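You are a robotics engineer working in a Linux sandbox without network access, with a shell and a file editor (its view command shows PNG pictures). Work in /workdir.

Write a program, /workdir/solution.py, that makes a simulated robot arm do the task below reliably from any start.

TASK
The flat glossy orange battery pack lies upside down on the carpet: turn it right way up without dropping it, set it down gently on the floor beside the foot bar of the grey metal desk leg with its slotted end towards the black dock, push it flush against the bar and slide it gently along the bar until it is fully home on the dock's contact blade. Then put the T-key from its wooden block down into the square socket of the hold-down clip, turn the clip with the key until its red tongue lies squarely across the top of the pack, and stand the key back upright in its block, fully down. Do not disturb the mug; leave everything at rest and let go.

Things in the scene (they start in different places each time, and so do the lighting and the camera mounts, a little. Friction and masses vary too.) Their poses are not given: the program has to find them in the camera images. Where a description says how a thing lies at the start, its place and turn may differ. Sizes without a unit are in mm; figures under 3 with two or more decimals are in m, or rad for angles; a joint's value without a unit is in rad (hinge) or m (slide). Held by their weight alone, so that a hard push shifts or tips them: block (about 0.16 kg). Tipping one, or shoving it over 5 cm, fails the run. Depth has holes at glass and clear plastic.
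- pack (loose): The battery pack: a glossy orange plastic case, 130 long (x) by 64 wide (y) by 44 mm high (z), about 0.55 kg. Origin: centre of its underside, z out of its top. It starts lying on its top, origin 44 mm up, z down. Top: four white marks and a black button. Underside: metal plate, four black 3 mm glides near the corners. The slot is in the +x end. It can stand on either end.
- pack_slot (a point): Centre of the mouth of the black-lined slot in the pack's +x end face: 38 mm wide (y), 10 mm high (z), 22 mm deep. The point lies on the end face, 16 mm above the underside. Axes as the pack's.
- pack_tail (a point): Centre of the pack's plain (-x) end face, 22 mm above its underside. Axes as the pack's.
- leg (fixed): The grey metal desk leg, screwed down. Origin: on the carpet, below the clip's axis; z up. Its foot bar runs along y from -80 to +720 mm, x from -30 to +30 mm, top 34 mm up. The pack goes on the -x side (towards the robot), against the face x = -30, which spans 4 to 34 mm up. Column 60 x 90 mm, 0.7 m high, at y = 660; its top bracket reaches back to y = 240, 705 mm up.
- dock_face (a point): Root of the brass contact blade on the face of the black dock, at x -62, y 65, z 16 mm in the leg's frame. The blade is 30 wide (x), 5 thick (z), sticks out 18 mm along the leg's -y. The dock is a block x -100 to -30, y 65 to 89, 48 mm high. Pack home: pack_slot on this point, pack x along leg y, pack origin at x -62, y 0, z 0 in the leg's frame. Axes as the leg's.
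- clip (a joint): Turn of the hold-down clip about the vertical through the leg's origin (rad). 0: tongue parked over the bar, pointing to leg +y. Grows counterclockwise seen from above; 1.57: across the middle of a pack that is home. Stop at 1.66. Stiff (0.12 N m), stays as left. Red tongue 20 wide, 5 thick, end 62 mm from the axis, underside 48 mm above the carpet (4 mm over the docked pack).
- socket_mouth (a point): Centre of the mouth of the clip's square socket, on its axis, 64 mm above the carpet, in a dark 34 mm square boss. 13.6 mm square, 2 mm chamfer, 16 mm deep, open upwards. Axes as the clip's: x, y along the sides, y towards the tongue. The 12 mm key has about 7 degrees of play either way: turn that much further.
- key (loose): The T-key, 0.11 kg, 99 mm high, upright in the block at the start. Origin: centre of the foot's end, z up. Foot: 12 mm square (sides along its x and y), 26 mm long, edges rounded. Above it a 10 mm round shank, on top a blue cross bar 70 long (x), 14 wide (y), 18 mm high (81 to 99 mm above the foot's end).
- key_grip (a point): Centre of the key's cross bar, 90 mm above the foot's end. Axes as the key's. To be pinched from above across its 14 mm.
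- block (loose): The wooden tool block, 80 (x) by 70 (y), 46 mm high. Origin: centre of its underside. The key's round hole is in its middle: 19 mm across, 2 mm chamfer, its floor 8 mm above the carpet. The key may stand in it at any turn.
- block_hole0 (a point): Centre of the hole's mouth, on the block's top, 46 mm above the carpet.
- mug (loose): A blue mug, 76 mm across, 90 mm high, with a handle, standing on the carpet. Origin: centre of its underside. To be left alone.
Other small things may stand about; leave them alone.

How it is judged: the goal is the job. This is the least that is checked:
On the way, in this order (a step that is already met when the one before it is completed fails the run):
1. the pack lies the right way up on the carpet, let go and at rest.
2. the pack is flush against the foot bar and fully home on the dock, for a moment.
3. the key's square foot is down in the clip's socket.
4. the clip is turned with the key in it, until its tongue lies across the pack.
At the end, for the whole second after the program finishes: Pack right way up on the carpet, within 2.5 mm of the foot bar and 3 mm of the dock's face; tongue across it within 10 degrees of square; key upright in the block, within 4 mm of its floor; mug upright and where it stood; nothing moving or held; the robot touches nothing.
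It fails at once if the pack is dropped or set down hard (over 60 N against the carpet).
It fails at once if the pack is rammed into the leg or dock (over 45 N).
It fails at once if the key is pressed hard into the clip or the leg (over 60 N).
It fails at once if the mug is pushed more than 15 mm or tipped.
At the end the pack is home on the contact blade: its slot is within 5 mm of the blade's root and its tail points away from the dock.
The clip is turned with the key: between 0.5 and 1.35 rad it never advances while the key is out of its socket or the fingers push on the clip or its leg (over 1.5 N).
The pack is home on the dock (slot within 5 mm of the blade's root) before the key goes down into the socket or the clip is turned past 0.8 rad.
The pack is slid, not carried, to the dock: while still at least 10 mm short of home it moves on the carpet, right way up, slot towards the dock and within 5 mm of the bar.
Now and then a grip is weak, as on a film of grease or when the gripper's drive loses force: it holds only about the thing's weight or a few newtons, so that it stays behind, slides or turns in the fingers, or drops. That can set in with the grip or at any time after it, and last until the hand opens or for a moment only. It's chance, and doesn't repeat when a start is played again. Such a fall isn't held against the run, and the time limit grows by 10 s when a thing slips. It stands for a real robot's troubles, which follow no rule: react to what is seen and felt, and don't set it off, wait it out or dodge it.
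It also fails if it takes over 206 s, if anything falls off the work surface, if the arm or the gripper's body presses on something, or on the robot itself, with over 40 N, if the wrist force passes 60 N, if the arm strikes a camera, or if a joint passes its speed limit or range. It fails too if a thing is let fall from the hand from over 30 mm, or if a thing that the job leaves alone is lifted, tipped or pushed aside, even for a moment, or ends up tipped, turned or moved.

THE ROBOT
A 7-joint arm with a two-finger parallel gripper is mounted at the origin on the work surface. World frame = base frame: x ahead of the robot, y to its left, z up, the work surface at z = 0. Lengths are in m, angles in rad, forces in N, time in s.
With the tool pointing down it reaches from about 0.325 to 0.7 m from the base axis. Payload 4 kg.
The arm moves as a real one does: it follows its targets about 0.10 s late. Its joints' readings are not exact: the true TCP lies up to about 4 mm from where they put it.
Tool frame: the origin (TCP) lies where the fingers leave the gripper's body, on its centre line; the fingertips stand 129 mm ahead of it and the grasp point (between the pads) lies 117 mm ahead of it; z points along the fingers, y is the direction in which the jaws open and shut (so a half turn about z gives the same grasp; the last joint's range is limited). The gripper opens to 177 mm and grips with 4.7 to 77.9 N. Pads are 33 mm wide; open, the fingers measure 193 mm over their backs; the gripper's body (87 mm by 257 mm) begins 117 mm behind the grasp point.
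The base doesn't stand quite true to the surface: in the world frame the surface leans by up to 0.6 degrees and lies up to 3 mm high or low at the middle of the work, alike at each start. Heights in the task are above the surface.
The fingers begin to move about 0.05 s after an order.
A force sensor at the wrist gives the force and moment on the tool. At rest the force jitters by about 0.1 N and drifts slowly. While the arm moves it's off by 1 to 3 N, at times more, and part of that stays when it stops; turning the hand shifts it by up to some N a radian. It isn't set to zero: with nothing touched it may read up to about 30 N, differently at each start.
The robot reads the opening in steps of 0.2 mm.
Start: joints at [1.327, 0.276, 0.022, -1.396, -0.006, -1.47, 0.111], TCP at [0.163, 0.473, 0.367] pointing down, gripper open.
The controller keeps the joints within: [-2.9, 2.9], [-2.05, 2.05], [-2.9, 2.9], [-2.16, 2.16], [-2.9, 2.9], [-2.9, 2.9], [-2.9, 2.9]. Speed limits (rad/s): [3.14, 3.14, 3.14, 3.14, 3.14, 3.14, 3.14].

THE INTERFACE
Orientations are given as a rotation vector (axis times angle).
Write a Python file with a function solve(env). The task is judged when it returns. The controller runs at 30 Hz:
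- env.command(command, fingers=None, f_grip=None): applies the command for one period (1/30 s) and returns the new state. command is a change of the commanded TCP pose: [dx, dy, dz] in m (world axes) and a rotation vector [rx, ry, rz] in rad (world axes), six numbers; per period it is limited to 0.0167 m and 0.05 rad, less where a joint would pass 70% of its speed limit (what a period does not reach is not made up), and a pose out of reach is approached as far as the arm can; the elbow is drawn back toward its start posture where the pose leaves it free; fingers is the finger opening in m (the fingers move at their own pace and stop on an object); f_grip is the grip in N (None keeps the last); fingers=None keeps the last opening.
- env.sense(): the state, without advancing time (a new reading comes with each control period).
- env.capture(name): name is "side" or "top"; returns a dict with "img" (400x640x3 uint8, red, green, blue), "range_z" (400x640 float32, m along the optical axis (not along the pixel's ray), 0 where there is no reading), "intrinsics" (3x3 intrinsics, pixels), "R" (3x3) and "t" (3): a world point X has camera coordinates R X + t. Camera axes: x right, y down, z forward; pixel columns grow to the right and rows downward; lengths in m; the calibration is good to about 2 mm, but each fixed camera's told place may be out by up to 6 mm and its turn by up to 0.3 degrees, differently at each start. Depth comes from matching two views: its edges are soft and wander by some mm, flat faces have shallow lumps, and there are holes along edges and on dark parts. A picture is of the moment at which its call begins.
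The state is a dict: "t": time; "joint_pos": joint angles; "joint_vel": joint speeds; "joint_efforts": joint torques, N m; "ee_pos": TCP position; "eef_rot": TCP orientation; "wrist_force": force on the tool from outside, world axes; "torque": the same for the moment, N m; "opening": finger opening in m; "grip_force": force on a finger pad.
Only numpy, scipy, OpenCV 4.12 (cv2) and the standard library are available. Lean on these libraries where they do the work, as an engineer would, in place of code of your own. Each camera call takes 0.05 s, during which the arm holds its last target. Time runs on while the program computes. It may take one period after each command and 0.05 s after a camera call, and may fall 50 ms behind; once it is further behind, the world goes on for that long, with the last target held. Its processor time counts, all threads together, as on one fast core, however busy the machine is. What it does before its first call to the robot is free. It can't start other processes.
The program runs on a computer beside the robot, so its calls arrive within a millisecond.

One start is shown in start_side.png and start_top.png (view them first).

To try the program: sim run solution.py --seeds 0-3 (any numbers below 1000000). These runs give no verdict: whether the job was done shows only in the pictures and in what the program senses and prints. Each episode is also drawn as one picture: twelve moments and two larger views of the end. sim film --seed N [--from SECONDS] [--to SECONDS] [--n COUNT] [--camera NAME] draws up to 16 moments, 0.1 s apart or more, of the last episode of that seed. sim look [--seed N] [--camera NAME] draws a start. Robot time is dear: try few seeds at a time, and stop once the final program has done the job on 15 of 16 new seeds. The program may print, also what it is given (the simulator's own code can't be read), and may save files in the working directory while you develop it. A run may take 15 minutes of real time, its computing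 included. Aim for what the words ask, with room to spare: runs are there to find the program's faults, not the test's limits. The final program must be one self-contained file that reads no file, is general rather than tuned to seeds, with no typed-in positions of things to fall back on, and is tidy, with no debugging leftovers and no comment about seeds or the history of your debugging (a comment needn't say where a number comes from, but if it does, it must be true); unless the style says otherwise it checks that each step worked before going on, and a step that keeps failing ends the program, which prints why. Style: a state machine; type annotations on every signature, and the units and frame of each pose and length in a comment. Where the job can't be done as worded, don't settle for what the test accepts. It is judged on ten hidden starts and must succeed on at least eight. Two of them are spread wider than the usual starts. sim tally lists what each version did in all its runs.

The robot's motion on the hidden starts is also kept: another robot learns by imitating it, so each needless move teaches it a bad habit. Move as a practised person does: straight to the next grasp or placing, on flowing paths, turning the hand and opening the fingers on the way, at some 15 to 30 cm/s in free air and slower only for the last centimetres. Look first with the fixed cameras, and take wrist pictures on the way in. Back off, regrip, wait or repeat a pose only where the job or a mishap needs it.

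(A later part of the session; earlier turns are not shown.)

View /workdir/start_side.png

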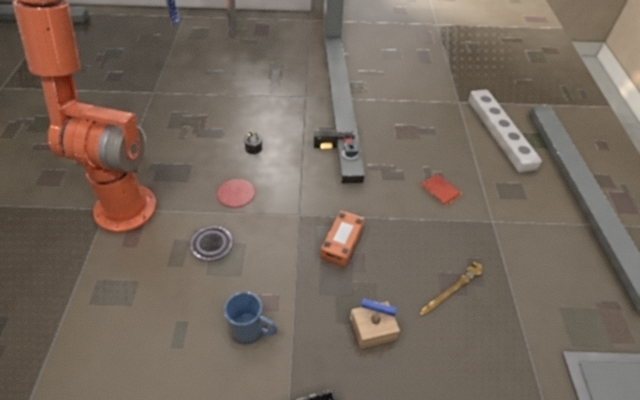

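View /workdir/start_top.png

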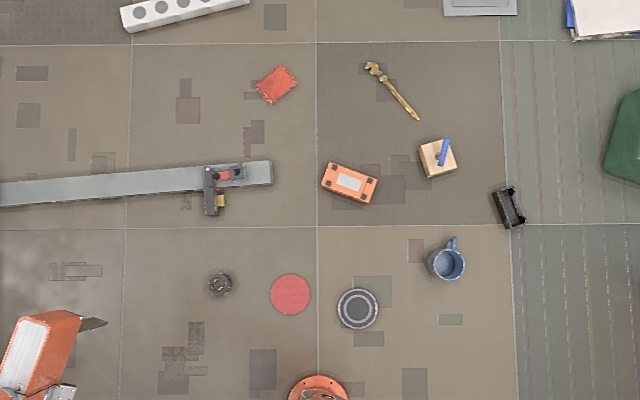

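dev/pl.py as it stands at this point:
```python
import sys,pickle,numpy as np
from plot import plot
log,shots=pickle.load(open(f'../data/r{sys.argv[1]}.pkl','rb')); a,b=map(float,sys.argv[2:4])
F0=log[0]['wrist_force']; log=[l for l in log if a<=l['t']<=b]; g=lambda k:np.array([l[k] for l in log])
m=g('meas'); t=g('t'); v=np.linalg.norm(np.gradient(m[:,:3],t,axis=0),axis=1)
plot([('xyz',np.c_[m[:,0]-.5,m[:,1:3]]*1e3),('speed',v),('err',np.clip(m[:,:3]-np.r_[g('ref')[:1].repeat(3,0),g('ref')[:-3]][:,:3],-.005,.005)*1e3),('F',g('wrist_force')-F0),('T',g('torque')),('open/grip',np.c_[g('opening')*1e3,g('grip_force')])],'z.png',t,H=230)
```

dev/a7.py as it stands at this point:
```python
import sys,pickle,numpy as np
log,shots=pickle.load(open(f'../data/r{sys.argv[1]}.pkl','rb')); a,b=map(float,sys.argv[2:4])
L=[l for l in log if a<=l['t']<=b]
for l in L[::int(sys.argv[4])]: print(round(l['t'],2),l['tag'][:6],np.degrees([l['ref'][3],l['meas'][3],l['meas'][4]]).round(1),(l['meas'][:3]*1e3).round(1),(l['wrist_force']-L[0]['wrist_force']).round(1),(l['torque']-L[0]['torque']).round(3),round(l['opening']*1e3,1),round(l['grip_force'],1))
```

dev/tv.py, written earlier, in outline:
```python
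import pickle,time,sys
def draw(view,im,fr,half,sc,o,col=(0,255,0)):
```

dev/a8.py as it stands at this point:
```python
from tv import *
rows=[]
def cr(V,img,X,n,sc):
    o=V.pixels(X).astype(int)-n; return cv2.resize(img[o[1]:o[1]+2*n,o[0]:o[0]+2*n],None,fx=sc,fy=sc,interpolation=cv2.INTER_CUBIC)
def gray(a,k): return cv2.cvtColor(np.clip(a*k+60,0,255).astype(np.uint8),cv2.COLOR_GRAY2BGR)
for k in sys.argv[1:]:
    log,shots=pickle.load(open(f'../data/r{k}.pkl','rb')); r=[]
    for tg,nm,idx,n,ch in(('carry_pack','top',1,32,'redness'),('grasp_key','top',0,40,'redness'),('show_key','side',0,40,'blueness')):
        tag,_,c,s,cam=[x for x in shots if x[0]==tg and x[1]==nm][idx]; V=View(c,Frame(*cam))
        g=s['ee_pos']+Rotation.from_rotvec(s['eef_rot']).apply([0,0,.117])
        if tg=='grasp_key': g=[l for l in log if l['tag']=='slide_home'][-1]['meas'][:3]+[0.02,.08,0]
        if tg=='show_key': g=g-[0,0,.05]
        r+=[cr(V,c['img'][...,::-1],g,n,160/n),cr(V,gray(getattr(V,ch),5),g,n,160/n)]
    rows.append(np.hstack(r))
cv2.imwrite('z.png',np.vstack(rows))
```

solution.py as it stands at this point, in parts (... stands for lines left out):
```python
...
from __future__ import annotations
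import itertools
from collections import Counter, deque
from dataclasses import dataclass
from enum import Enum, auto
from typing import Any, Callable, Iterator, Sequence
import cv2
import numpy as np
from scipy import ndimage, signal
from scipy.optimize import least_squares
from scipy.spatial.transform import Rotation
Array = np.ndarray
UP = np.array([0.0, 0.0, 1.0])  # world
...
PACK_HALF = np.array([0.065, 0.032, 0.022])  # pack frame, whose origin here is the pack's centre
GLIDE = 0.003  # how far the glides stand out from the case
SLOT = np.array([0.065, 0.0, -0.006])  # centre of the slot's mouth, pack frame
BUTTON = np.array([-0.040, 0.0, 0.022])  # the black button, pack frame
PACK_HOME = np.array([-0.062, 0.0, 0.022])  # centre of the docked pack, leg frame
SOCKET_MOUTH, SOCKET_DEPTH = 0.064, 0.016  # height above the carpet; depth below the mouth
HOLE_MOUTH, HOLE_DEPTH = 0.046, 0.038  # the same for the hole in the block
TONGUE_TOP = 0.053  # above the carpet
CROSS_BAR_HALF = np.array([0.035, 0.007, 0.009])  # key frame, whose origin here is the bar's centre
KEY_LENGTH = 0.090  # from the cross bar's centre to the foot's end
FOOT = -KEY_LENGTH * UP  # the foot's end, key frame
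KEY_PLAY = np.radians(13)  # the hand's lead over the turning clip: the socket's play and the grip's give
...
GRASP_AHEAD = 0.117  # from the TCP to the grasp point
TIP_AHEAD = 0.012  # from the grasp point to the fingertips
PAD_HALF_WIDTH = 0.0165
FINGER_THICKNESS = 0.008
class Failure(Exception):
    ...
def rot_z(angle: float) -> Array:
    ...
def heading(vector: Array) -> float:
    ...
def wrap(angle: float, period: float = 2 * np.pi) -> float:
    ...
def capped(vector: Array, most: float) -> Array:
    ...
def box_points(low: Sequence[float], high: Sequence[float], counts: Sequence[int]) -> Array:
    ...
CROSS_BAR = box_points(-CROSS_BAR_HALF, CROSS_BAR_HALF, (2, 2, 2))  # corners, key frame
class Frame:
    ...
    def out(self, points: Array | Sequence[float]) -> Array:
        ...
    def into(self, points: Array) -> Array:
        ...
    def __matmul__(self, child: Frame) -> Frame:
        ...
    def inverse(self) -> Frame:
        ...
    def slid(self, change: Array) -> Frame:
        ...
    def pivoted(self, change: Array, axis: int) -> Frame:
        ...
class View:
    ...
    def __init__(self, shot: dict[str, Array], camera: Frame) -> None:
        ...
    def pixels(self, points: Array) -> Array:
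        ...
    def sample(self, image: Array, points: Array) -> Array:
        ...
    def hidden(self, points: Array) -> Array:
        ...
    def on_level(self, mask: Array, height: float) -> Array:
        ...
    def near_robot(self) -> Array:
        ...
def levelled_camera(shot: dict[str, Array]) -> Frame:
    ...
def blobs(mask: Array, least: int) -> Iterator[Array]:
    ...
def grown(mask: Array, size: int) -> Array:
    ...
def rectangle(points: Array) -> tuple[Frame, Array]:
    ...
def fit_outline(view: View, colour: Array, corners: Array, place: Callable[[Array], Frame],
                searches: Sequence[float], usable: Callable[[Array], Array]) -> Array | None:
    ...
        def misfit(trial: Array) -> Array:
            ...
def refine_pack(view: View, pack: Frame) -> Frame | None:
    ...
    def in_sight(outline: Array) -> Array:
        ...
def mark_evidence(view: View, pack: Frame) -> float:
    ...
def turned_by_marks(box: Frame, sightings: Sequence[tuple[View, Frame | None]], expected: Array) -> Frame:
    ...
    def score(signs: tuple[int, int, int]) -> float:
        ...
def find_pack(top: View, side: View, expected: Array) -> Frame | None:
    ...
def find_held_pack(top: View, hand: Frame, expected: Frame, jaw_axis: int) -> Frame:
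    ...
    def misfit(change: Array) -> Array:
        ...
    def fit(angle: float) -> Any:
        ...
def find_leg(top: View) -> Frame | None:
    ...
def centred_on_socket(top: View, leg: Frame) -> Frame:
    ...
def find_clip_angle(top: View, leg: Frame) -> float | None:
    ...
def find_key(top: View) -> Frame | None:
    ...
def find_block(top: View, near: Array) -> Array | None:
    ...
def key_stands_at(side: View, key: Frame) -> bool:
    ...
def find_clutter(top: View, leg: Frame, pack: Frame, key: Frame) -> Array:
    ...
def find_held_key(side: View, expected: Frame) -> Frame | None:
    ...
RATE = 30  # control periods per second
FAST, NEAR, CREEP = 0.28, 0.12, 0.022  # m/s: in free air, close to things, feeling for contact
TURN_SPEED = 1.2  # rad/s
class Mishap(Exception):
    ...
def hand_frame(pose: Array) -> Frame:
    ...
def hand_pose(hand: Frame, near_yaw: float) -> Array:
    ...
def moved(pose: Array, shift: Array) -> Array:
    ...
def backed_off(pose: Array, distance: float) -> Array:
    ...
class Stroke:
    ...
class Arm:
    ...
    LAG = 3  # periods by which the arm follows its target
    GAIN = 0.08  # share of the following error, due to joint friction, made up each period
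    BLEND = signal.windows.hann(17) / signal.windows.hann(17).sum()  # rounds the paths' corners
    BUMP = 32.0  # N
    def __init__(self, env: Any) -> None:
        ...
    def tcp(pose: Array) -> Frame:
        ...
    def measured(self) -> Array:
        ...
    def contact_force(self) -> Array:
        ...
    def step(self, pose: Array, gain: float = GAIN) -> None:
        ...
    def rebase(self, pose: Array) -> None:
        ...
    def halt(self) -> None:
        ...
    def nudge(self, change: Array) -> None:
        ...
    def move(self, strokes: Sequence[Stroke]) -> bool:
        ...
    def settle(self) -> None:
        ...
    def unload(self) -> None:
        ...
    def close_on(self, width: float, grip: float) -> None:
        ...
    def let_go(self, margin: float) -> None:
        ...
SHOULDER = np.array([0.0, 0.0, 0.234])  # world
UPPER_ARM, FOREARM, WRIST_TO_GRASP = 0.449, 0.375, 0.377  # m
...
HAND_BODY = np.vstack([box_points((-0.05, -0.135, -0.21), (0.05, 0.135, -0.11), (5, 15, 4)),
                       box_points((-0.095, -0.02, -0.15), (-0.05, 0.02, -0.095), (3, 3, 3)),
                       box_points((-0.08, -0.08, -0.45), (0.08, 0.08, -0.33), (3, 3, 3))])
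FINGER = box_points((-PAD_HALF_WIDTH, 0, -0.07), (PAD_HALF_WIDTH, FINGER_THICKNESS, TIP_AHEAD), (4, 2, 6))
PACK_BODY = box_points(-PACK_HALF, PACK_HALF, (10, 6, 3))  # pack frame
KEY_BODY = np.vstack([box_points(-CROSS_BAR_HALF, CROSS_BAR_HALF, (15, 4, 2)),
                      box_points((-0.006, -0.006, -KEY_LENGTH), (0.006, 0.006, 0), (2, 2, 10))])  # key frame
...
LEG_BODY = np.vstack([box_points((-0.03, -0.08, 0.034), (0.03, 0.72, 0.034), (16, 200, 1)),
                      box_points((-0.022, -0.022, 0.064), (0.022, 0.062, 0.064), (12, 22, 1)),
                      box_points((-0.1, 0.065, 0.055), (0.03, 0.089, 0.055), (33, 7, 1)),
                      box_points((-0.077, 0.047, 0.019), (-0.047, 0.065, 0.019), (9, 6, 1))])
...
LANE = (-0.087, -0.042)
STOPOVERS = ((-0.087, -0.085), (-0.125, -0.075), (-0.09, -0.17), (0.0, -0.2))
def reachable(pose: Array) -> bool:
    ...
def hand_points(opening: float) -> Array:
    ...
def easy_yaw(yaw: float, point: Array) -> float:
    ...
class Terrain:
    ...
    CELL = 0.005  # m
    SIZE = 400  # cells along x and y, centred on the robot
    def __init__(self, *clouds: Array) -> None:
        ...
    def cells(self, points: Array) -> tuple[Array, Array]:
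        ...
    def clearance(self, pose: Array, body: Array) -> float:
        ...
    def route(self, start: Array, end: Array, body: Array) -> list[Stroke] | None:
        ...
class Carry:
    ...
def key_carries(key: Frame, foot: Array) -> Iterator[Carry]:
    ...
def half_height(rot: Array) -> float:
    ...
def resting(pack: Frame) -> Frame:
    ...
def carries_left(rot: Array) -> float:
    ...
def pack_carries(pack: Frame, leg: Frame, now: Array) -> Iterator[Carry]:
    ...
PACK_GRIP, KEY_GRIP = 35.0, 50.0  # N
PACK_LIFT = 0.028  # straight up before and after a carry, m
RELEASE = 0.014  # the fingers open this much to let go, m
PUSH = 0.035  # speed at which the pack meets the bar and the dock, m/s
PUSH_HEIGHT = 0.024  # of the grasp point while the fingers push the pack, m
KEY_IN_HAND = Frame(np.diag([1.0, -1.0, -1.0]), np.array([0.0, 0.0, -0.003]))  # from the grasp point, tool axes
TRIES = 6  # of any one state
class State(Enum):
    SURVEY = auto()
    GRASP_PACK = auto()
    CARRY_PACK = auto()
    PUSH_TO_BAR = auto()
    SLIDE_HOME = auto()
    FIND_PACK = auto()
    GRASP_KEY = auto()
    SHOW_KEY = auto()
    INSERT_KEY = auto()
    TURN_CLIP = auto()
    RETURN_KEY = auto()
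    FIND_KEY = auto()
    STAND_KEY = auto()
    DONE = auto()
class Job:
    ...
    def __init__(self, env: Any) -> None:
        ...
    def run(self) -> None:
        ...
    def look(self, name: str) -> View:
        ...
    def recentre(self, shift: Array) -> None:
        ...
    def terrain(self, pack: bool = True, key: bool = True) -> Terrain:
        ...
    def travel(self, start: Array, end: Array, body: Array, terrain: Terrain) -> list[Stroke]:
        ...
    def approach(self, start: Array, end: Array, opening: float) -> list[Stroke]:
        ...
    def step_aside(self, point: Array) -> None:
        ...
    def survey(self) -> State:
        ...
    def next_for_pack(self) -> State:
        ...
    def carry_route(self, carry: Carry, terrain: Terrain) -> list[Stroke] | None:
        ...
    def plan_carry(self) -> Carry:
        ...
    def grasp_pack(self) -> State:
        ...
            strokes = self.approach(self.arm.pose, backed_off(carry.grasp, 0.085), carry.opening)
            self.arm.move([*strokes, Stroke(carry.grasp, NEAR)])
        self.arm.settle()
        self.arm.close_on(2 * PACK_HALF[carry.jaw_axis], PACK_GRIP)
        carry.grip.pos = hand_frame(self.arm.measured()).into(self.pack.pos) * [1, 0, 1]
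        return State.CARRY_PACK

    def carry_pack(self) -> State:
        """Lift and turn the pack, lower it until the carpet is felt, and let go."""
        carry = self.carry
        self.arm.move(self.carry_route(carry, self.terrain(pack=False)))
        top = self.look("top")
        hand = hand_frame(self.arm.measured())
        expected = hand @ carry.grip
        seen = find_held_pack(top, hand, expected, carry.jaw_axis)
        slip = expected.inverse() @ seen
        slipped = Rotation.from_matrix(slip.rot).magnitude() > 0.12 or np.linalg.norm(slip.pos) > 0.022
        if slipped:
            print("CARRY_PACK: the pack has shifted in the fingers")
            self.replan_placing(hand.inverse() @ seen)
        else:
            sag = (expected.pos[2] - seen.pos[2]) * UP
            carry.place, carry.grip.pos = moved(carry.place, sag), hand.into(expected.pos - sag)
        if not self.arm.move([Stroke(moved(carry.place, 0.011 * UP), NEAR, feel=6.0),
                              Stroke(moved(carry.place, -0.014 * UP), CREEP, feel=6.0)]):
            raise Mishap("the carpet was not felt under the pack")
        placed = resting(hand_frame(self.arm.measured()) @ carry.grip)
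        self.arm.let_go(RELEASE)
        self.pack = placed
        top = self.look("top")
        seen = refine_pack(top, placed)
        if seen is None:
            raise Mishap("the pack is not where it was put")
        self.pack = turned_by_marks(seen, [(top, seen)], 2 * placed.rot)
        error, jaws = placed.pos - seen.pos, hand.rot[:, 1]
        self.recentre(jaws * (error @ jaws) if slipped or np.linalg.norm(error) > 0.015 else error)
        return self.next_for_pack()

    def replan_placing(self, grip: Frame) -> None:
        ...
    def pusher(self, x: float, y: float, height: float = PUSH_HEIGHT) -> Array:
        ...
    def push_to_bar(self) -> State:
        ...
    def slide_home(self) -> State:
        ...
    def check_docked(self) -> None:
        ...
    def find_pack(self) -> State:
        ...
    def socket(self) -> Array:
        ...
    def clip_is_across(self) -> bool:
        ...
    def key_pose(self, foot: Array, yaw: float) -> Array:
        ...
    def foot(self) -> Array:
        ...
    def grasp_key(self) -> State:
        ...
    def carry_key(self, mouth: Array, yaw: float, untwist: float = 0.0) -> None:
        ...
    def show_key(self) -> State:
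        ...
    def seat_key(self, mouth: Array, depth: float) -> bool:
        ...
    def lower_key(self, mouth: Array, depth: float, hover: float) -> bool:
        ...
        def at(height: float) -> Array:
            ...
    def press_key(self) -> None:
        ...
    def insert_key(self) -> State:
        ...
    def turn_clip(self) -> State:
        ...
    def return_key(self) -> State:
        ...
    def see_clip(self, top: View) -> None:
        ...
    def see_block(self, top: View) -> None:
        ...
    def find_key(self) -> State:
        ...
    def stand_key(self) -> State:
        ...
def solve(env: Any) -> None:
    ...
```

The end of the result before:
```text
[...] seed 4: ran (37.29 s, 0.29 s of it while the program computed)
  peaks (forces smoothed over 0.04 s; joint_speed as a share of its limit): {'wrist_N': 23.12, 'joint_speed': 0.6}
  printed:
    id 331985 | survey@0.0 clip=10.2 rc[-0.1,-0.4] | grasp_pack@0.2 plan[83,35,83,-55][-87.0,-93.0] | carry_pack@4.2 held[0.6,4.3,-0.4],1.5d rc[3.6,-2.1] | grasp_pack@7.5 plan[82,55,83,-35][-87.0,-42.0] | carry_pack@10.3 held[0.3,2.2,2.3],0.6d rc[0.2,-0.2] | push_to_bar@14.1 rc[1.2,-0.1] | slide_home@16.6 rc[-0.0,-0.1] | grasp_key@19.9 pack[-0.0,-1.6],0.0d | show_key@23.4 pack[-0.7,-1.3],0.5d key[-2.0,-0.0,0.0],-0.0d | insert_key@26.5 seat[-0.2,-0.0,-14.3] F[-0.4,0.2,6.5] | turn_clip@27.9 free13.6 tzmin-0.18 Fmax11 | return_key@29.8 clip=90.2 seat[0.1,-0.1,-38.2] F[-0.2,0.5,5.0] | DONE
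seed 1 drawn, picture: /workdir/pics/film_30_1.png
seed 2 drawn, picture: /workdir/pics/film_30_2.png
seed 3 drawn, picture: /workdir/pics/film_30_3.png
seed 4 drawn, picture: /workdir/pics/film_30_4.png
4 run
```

```bash
cd /workdir/dev; python3 pl.py 549008 3 29; cp z.png z2.png; python3 a7.py 222525 4 10 5; echo; python3 a7.py 324444 10 16 5; cd ..; sim film --seed 2 --from 3.8 --to 28 --n 16 --camera top
```

View /workdir/dev/z2.png

```text
4.0 grasp_ [94.6 94.6 35.1] [592.2  39.4  30.2] [0. 0. 0.] [0. 0. 0.] 95.6 0.0
4.17 grasp_ [94.6 94.7 35. ] [592.1  40.4  30. ] [ 3.1  0.9 -0.5] [ 0.179 -0.345  0.246] 65.2 0.4
4.33 carry_ [94.6 94.5 35. ] [592.5  40.9  30. ] [-1.  -0.3  2.8] [-0.365  0.179 -0.157] 63.9 35.0
4.5 carry_ [94.6 94.6 35. ] [592.5  40.9  29.9] [2.4 0.1 2.5] [-0.223 -0.751  0.289] 63.9 35.0
4.67 carry_ [94.7 94.8 35. ] [588.4  40.8  32.3] [-0.1 -1.2 -7. ] [ 0.801  0.147 -0.071] 63.9 35.0
4.83 carry_ [94.8 95.  32.8] [589.1  43.8  51.2] [ 1.5  0.6 -5.4] [ 0.735 -0.142  0.119] 63.9 35.0
5.0 carry_ [95.1 95.1 25.2] [583.2  51.8  68.3] [-0.5 -1.  -3.8] [0.307 0.001 0.012] 63.9 35.0
5.17 carry_ [95.5 95.4 14.3] [572.4  62.4  78.2] [-0.1 -1.5 -4.4] [-0.147 -0.003 -0.001] 63.9 35.0
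5.33 carry_ [95.8 95.9  3. ] [561.   75.   84.8] [-0.7 -1.7 -5. ] [-0.588 -0.041 -0.011] 63.9 35.0
5.5 carry_ [96.2 96.3 -8.4] [549.9  88.2  89.7] [-0. -2. -5.] [-1.054 -0.086 -0.024] 63.9 35.0
5.67 carry_ [ 96.5  96.6 -19.6] [540.6 100.2  94.3] [ 1.  -2.  -4.7] [-1.433 -0.175 -0.047] 63.9 35.0
5.83 carry_ [ 96.9  96.5 -30.7] [529.9 109.8  96.3] [ 0.4 -1.8 -5.6] [-1.903 -0.148 -0.006] 63.9 35.0
6.0 carry_ [ 97.2  96.5 -42. ] [519.  121.5  94.4] [-1.  -2.7 -5.6] [-2.211 -0.183  0.013] 63.9 35.0
6.17 carry_ [ 97.4  96.8 -50.8] [510.1 132.2  91.4] [ 0.2 -1.9 -7.3] [-2.505 -0.208  0.035] 63.9 35.0
6.38 carry_ [ 97.4  97.1 -54.6] [506.4 142.6  92.5] [-0.2 -1.2 -6.8] [-2.482 -0.259 -0.015] 63.9 35.0
6.55 carry_ [ 97.4  97.4 -55. ] [504.9 147.4  93.1] [ 1.1 -1.9 -7.5] [-2.766 -0.384 -0.102] 63.9 35.0
6.72 carry_ [ 97.4  97.2 -52.4] [503.9 145.   91.3] [-0.6 -3.3 -6.4] [-2.486 -0.289 -0.004] 63.9 35.0
6.88 carry_ [ 97.4  97.1 -43.5] [504.1 142.7  91.8] [ 0.7 -1.7 -6.4] [-2.18  -0.261 -0.014] 63.9 35.0
7.05 carry_ [ 97.4  97.1 -32.2] [504.2 140.1  92.4] [ 0.9 -1.4 -6.1] [-1.817 -0.212 -0.013] 63.9 35.0
7.22 carry_ [ 97.4  97.2 -20.8] [504.1 136.9  92.2] [ 0.3 -1.1 -6.1] [-1.392 -0.154 -0.007] 63.9 35.0
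7.38 carry_ [97.4 97.6 -9.4] [504.1 136.2  92. ] [-0.6  0.7 -5.4] [-0.537 -0.078 -0.009] 63.9 35.0
7.55 carry_ [97.4 97.8  1.9] [504.2 134.9  93. ] [ 0.1 -1.7 -4.9] [-0.462 -0.121  0.02 ] 63.9 35.0
7.72 carry_ [97.4 97.6 13.4] [503.9 130.1  91.6] [ 0.3 -0.6 -4.3] [0.011 0.032 0.001] 63.9 35.0
7.88 carry_ [97.4 97.5 24.9] [505.2 126.   91. ] [ 0.1  0.4 -5.2] [0.469 0.095 0.015] 63.9 35.0
8.05 carry_ [97.4 97.6 35.6] [506.3 122.8  90.2] [-0.8  1.4 -6. ] [0.885 0.151 0.002] 63.9 35.0
8.22 carry_ [97.4 97.8 42. ] [507.3 120.7  90.1] [-0.3  1.7 -6.7] [ 1.162  0.226 -0.021] 63.9 35.0
8.38 carry_ [97.4 97.6 43.9] [511.7 114.6  95.1] [-0.  -0.2 -4.1] [0.988 0.155 0.034] 63.9 35.0
8.55 carry_ [97.4 97.3 44.3] [512.8 111.7  95.3] [-0.2  0.4 -4.7] [ 1.022  0.175 -0.002] 63.9 35.0
8.72 carry_ [97.4 97.4 44.3] [514.5 112.5  87. ] [ 0.3 -0.  -4.6] [0.98  0.125 0.057] 63.9 35.0
8.88 carry_ [97.4 97.6 44.2] [512.5 114.4  68. ] [-0.3 -0.5 -5.8] [1.115 0.184 0.005] 63.9 35.0
9.05 carry_ [97.4 97.6 44. ] [510.7 115.9  54.3] [ 0.5  0.1 -5.8] [1.11  0.174 0.003] 63.9 35.0
9.22 carry_ [97.4 97.6 43.9] [509.8 116.8  48.5] [ 0.1  0.4 -4.6] [1.094 0.181 0.002] 63.9 35.0
9.38 carry_ [97.4 97.4 43.9] [509.3 116.7  44.3] [-0.6 -0.  -4.9] [1.057 0.167 0.016] 63.9 35.0
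9.55 carry_ [97.4 97.4 43.9] [509.  116.7  40.2] [ 0.2  0.5 -4.8] [ 1.055e+00  1.630e-01 -1.000e-03] 63.9 35.0
9.72 carry_ [97.4 97.5 44. ] [509.1 116.6  38.1] [-1.4  1.7  3.1] [ 0.496  0.266 -0.15 ] 63.9 35.0
9.93 find_p [97.4 97.4 44.1] [509.5 114.5  38.6] [0.2 0.3 0.3] [0.126 0.033 0.015] 77.4 0.0

10.01 grasp_ [91.5 91.3 55.5] [478.8 119.1  67.7] [0. 0. 0.] [0. 0. 0.] 78.3 0.0
10.18 grasp_ [91.5 91.3 55.5] [478.5 119.2  67.9] [-0.2 -0.2 -0.9] [ 0.227 -0.091 -0.012] 63.9 35.0
10.34 carry_ [91.5 91.4 55.6] [478.5 119.2  67.9] [ 0.3 -0.1 -2.3] [ 0.449 -0.182  0.071] 63.9 35.0
10.51 carry_ [91.5 91.4 55.4] [478.  119.4  68.1] [-0.4  0.1 -8.9] [ 1.667  0.041 -0.009] 63.9 35.0
10.68 carry_ [91.5 91.5 54. ] [476.6 123.4  80.4] [ 0.1  0.7 -7.2] [ 1.266 -0.046  0.103] 63.9 35.0
10.84 carry_ [91.5 91.7 48.1] [475.5 129.   92.5] [-0.1  1.1 -6.9] [ 1.021  0.033 -0.005] 63.9 35.0
11.01 carry_ [91.4 91.6 37.7] [475.2 131.1  93.9] [ 0.6  0.5 -6.1] [0.644 0.009 0.004] 63.9 35.0
11.18 carry_ [91.4 91.6 26.3] [474.5 134.2  92.9] [ 0.1  0.9 -6.6] [ 0.172 -0.02  -0.008] 63.9 35.0
11.34 carry_ [91.4 91.7 14.8] [473.8 138.2  91.4] [-0.2 -0.1 -5.7] [-0.351 -0.032 -0.033] 63.9 35.0
11.51 carry_ [91.3 91.6  3.3] [473.1 142.8  90.1] [ 0.1  0.9 -5.9] [-0.874 -0.047 -0.04 ] 63.9 35.0
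11.68 carry_ [91.3 91.6 -8.1] [472.2 147.4  89.2] [ 0.3 -0.3 -5.4] [-1.439 -0.091 -0.054] 63.9 35.0
11.84 carry_ [ 91.2  91.6 -19.4] [472.3 151.3  89.6] [-0.4  1.2 -6. ] [-1.848  0.052 -0.034] 63.9 35.0
12.01 carry_ [ 91.2  90.7 -29.1] [476.5 150.3  89. ] [ 0.3 -3.4 -6.9] [-2.792  0.038 -0.059] 63.9 35.0
12.18 carry_ [ 91.2  90.4 -33.6] [476.4 151.5  88.1] [ 0.1 -0.9 -5.5] [-2.607 -0.021 -0.074] 63.9 35.0
12.39 carry_ [ 91.2  90.7 -34.8] [474.7 159.6  88. ] [-0.4  0.7 -5.5] [-2.498  0.027 -0.019] 63.9 35.0
12.56 carry_ [ 91.2  90.7 -33.1] [471.2 160.   85.5] [ 1.5  0.1 -5.9] [-2.38  -0.142 -0.115] 63.9 35.0
12.72 carry_ [ 91.2  90.7 -25.3] [468.1 155.7  86.2] [ 0.8  1.5 -5.5] [-2.067 -0.085 -0.06 ] 63.9 35.0
12.89 carry_ [ 91.2  90.9 -14.3] [468.4 152.5  90.6] [ 1.4  0.1 -6.6] [-1.619 -0.077 -0.05 ] 63.9 35.0
13.06 carry_ [91.2 91.7 -3.2] [468.3 152.4  96.7] [ 0.1 -0.6 -5.1] [-1.052 -0.059 -0.043] 63.9 35.0
13.22 carry_ [91.2 91.7  8.2] [470.6 145.9 100.1] [-0.4  0.7 -5.7] [-0.396 -0.12  -0.023] 63.9 35.0
13.39 carry_ [91.2 91.5 19.6] [471.6 139.8 103.2] [-0.2 -0.  -5.5] [ 0.075 -0.013 -0.022] 63.9 35.0
13.56 carry_ [91.2 91.4 31.1] [472.5 133.5 106.2] [-0.7 -0.3 -7.9] [ 0.575 -0.004 -0.01 ] 63.9 35.0
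13.72 carry_ [91.2 91.4 42.4] [473.2 127.2 109.1] [-0.5  0.2 -7. ] [0.997 0.003 0.008] 63.9 35.0
13.89 carry_ [91.2 91.5 50.8] [473.4 122.7 111. ] [-0.5 -0.1 -7.3] [ 1.304  0.042 -0.019] 63.9 35.0
14.06 carry_ [91.2 91.4 54. ] [475.9 118.1 115.9] [-1.2  0.2 -5.5] [1.212 0.004 0.049] 63.9 35.0
14.22 carry_ [91.2 91.  54.6] [477.7 114.3 118.7] [ 0.3 -0.3 -6. ] [1.257 0.009 0.041] 63.9 35.0
14.39 carry_ [91.2 90.9 54.8] [478.3 113.2 114.2] [ 0.8 -0.1 -5.5] [ 1.248 -0.071  0.137] 63.9 35.0
14.56 carry_ [91.2 91.2 54.7] [478.1 115.  103.1] [-0.  -0.2 -7. ] [ 1.364  0.042 -0.002] 63.9 35.0
14.72 carry_ [91.2 91.3 54.6] [476.6 116.3  96.5] [-0.3  0.1 -6.1] [1.306 0.032 0.014] 63.9 35.0
14.89 carry_ [91.2 91.3 54.4] [475.4 117.5  91.7] [-0.1 -0.  -6.1] [1.3   0.028 0.012] 63.9 35.0
15.06 carry_ [91.2 91.3 54.4] [474.7 117.8  87.1] [-0.3 -0.3 -6.4] [1.3   0.02  0.014] 63.9 35.0
15.22 carry_ [91.2 91.2 54.3] [474.3 118.1  82.8] [-0.4  0.1 -6.3] [1.319 0.01  0.004] 63.9 35.0
15.39 carry_ [91.2 91.2 54.3] [474.2 117.8  79.1] [ 0.5  0.6 -6.4] [1.302 0.007 0.013] 63.9 35.0
15.56 carry_ [91.2 91.1 54.3] [474.2 117.7  75.7] [ 0.3  0.  -6.5] [1.305 0.003 0.007] 63.9 35.0
15.72 carry_ [91.2 91.2 54.3] [474.1 118.2  74. ] [ 0.2  0.1 -6.4] [1.31  0.002 0.009] 63.9 35.0
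15.89 find_p [91.2 91.2 54.3] [473.9 118.4  73.7] [ 0.3  0.  -6.2] [1.291 0.007 0.008] 63.9 35.0
picture: /workdir/pics/part_0_2.png
```

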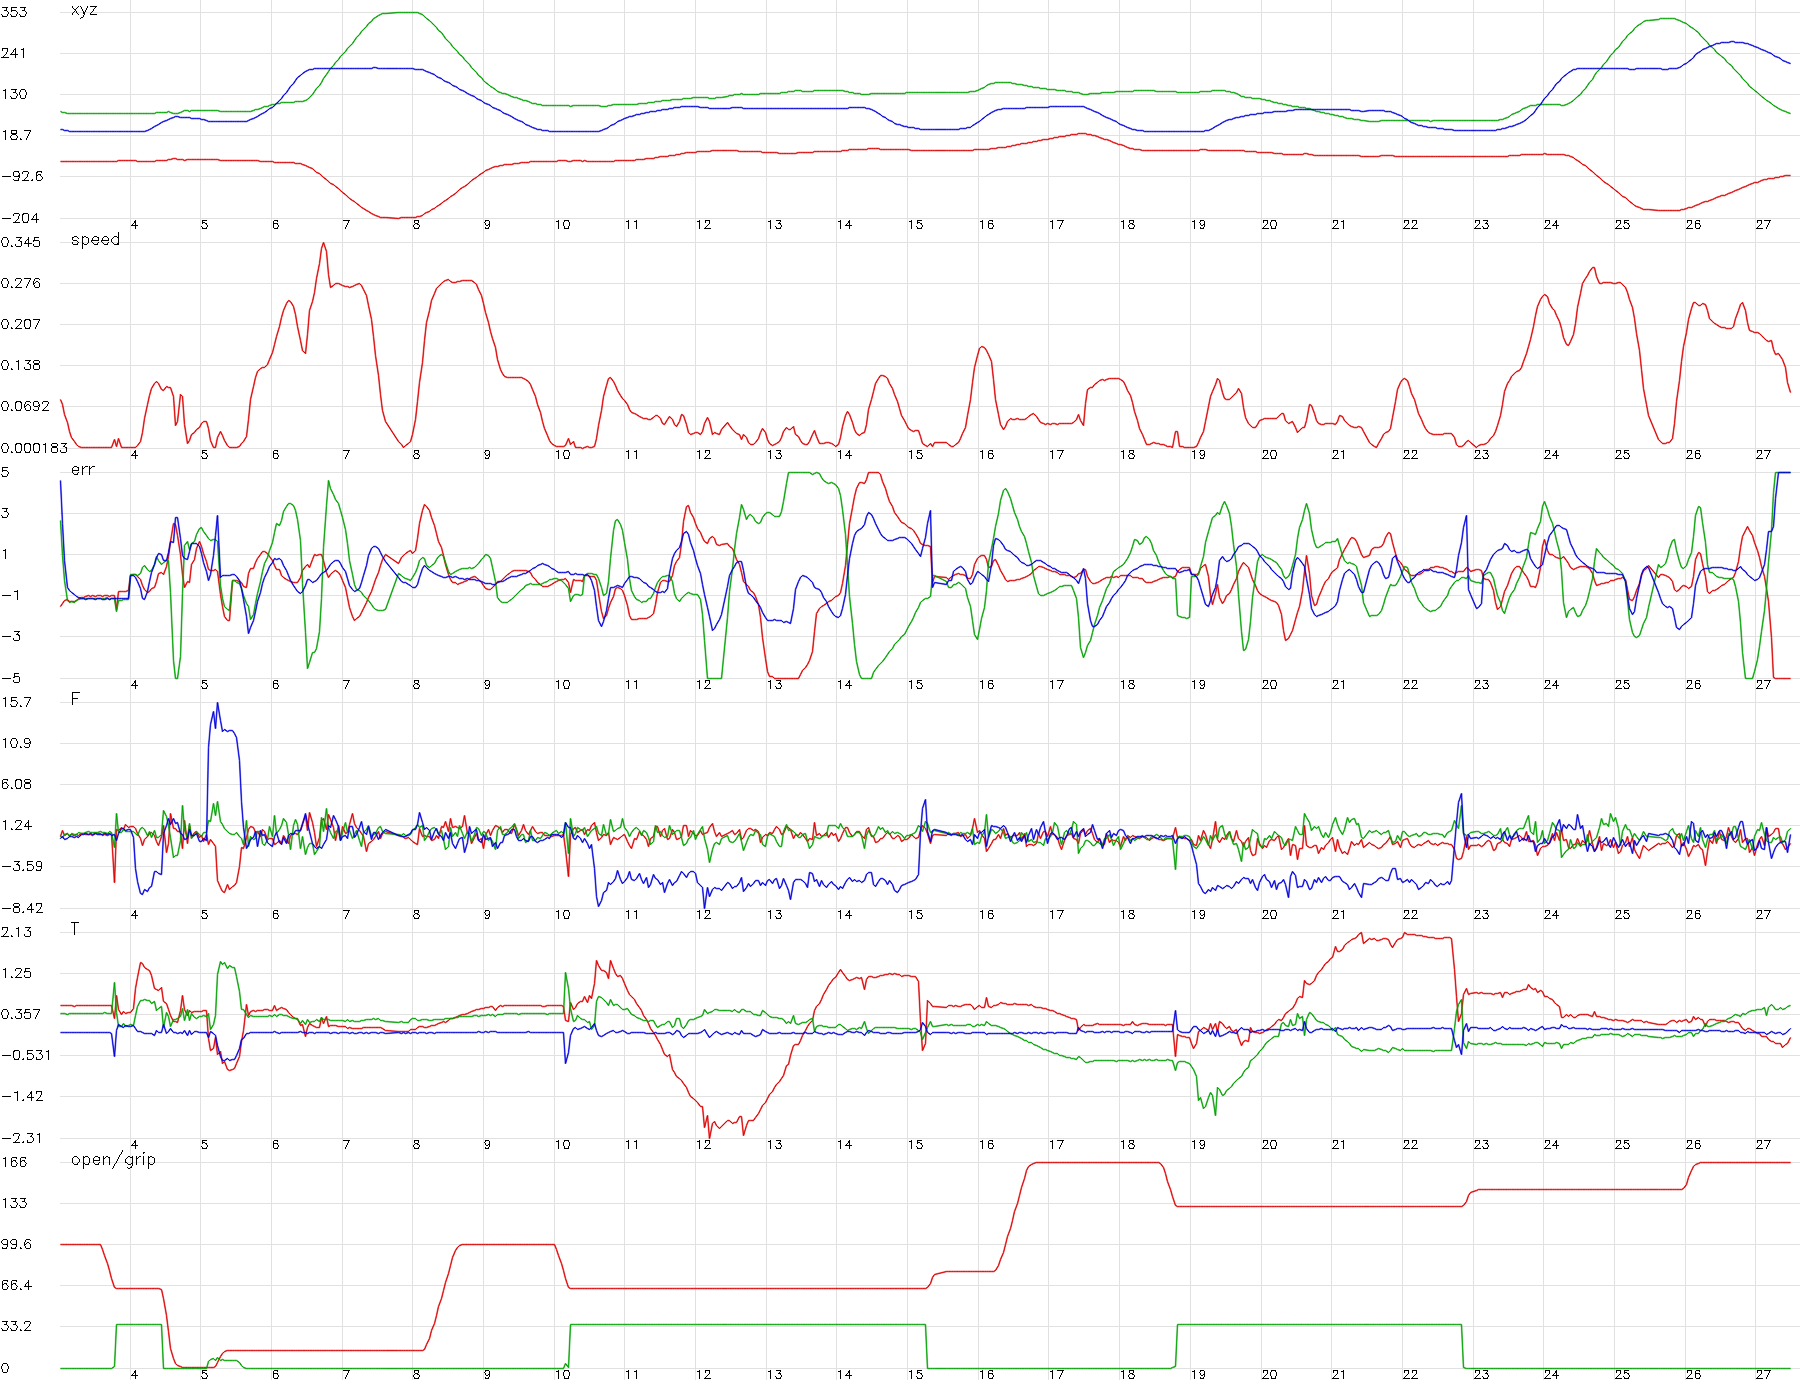

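```bash
cd /workdir/dev; cat > a11.py <<'E'
from tv import *
exec(open('p3_arm.py').read())
out=[]
for k,i in (('222525',0),('324444',2),('549008',0),('549008',2),('331985',0),('331985',2)):
    log,shots=pickle.load(open(f'../data/r{k}.pkl','rb'))
    tag,_,c,s,cam=[x for x in shots if x[0]=='carry_pack'][i]; V=View(c,Frame(*cam)); R=Rotation.from_rotvec(s['eef_rot']).as_matrix(); hand=Frame(R,s['ee_pos']+.117*R[:,2])
    o=V.pixels(hand.pos).astype(int)-40; a=cv2.resize(c['img'][o[1]:o[1]+80,o[0]:o[0]+80,::-1],None,fx=4,fy=4,interpolation=cv2.INTER_CUBIC)
    F=Frame(rot_z(heading(R[:,1])+np.pi/2),hand.pos); P=F.into(V.points.reshape(-1,3)); ok=(abs(P[:,1])<.022)&(abs(P[:,0])<.16)&(V.depth.ravel()>0)
    b=np.full((320,320,3),255,np.uint8)
    for p,r in zip(P[ok],V.redness.ravel()[ok]): cv2.circle(b,(int(160+p[0]*1e3),int(200-p[2]*1e3)),1,(0,0,255) if r>11 else (150,150,150),-1)
    cv2.circle(b,(160,200),105,(0,200,0)); cv2.circle(b,(160,200),2,(0,0,0))
    out.append(np.vstack([a,b]))
cv2.imwrite('z.png',np.hstack(out))
log,shots=pickle.load(open(f'../data/r549008.pkl','rb'))
for l in log[-50::4]: print(round(l['t'],2),l['ref'].round(2),l['meas'].round(2),l['joint_pos'].round(2))
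E
python3 a11.py
```

View /workdir/dev/z.png

```text
25.85 [ 0.32  0.33  0.21 -0.65 -0.01] [ 0.32  0.33  0.2  -0.68  0.  ] [ 0.89  0.21  0.04 -1.62 -0.01 -1.32  1.61]
25.98 [ 0.33  0.31  0.23 -0.55 -0.05] [ 0.32  0.32  0.21 -0.63 -0.02] [ 0.89  0.18  0.04 -1.62 -0.04 -1.35  1.54]
26.12 [ 0.33  0.29  0.25 -0.41 -0.1 ] [ 0.33  0.31  0.23 -0.51 -0.06] [ 0.89  0.14  0.03 -1.62 -0.08 -1.37  1.42]
26.25 [ 0.34  0.26  0.26 -0.26 -0.16] [ 0.34  0.28  0.25 -0.37 -0.12] [ 0.89  0.08  0.02 -1.65 -0.13 -1.37  1.27]
26.38 [ 0.35  0.24  0.27 -0.11 -0.21] [ 0.35  0.26  0.26 -0.22 -0.17] [ 0.89  0.02  0.   -1.7  -0.16 -1.34  1.1 ]
26.52 [ 0.36  0.21  0.27  0.04 -0.27] [ 0.36  0.23  0.27 -0.07 -0.22] [ 0.88 -0.05 -0.03 -1.77 -0.19 -1.27  0.92]
26.65 [ 0.37  0.19  0.27  0.2  -0.32] [ 0.37  0.21  0.27  0.08 -0.28] [ 0.88 -0.12 -0.08 -1.84 -0.2  -1.19  0.73]
26.78 [ 0.38  0.16  0.27  0.35 -0.38] [ 0.38  0.18  0.27  0.24 -0.34] [ 0.87 -0.18 -0.16 -1.9  -0.2  -1.1   0.5 ]
26.92 [ 0.39  0.14  0.26  0.5  -0.43] [ 0.39  0.15  0.26  0.37 -0.39] [ 0.87 -0.23 -0.26 -1.96 -0.16 -1.01  0.26]
27.05 [ 0.4   0.12  0.25  0.65 -0.49] [ 0.4   0.13  0.26  0.53 -0.44] [ 0.91 -0.25 -0.41 -1.99 -0.08 -0.93 -0.04]
27.18 [ 0.41  0.09  0.23  0.8  -0.54] [ 0.4   0.11  0.24  0.65 -0.49] [ 0.98 -0.24 -0.6  -1.99  0.03 -0.88 -0.33]
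27.32 [ 0.42  0.07  0.21  0.95 -0.6 ] [ 0.41  0.09  0.23  0.76 -0.53] [ 1.11 -0.2  -0.84 -1.97  0.17 -0.86 -0.62]
27.45 [ 0.43  0.04  0.18  1.09 -0.65] [ 0.41  0.08  0.22  0.83 -0.54] [ 1.32 -0.14 -1.13 -1.94  0.29 -0.85 -0.81]
```

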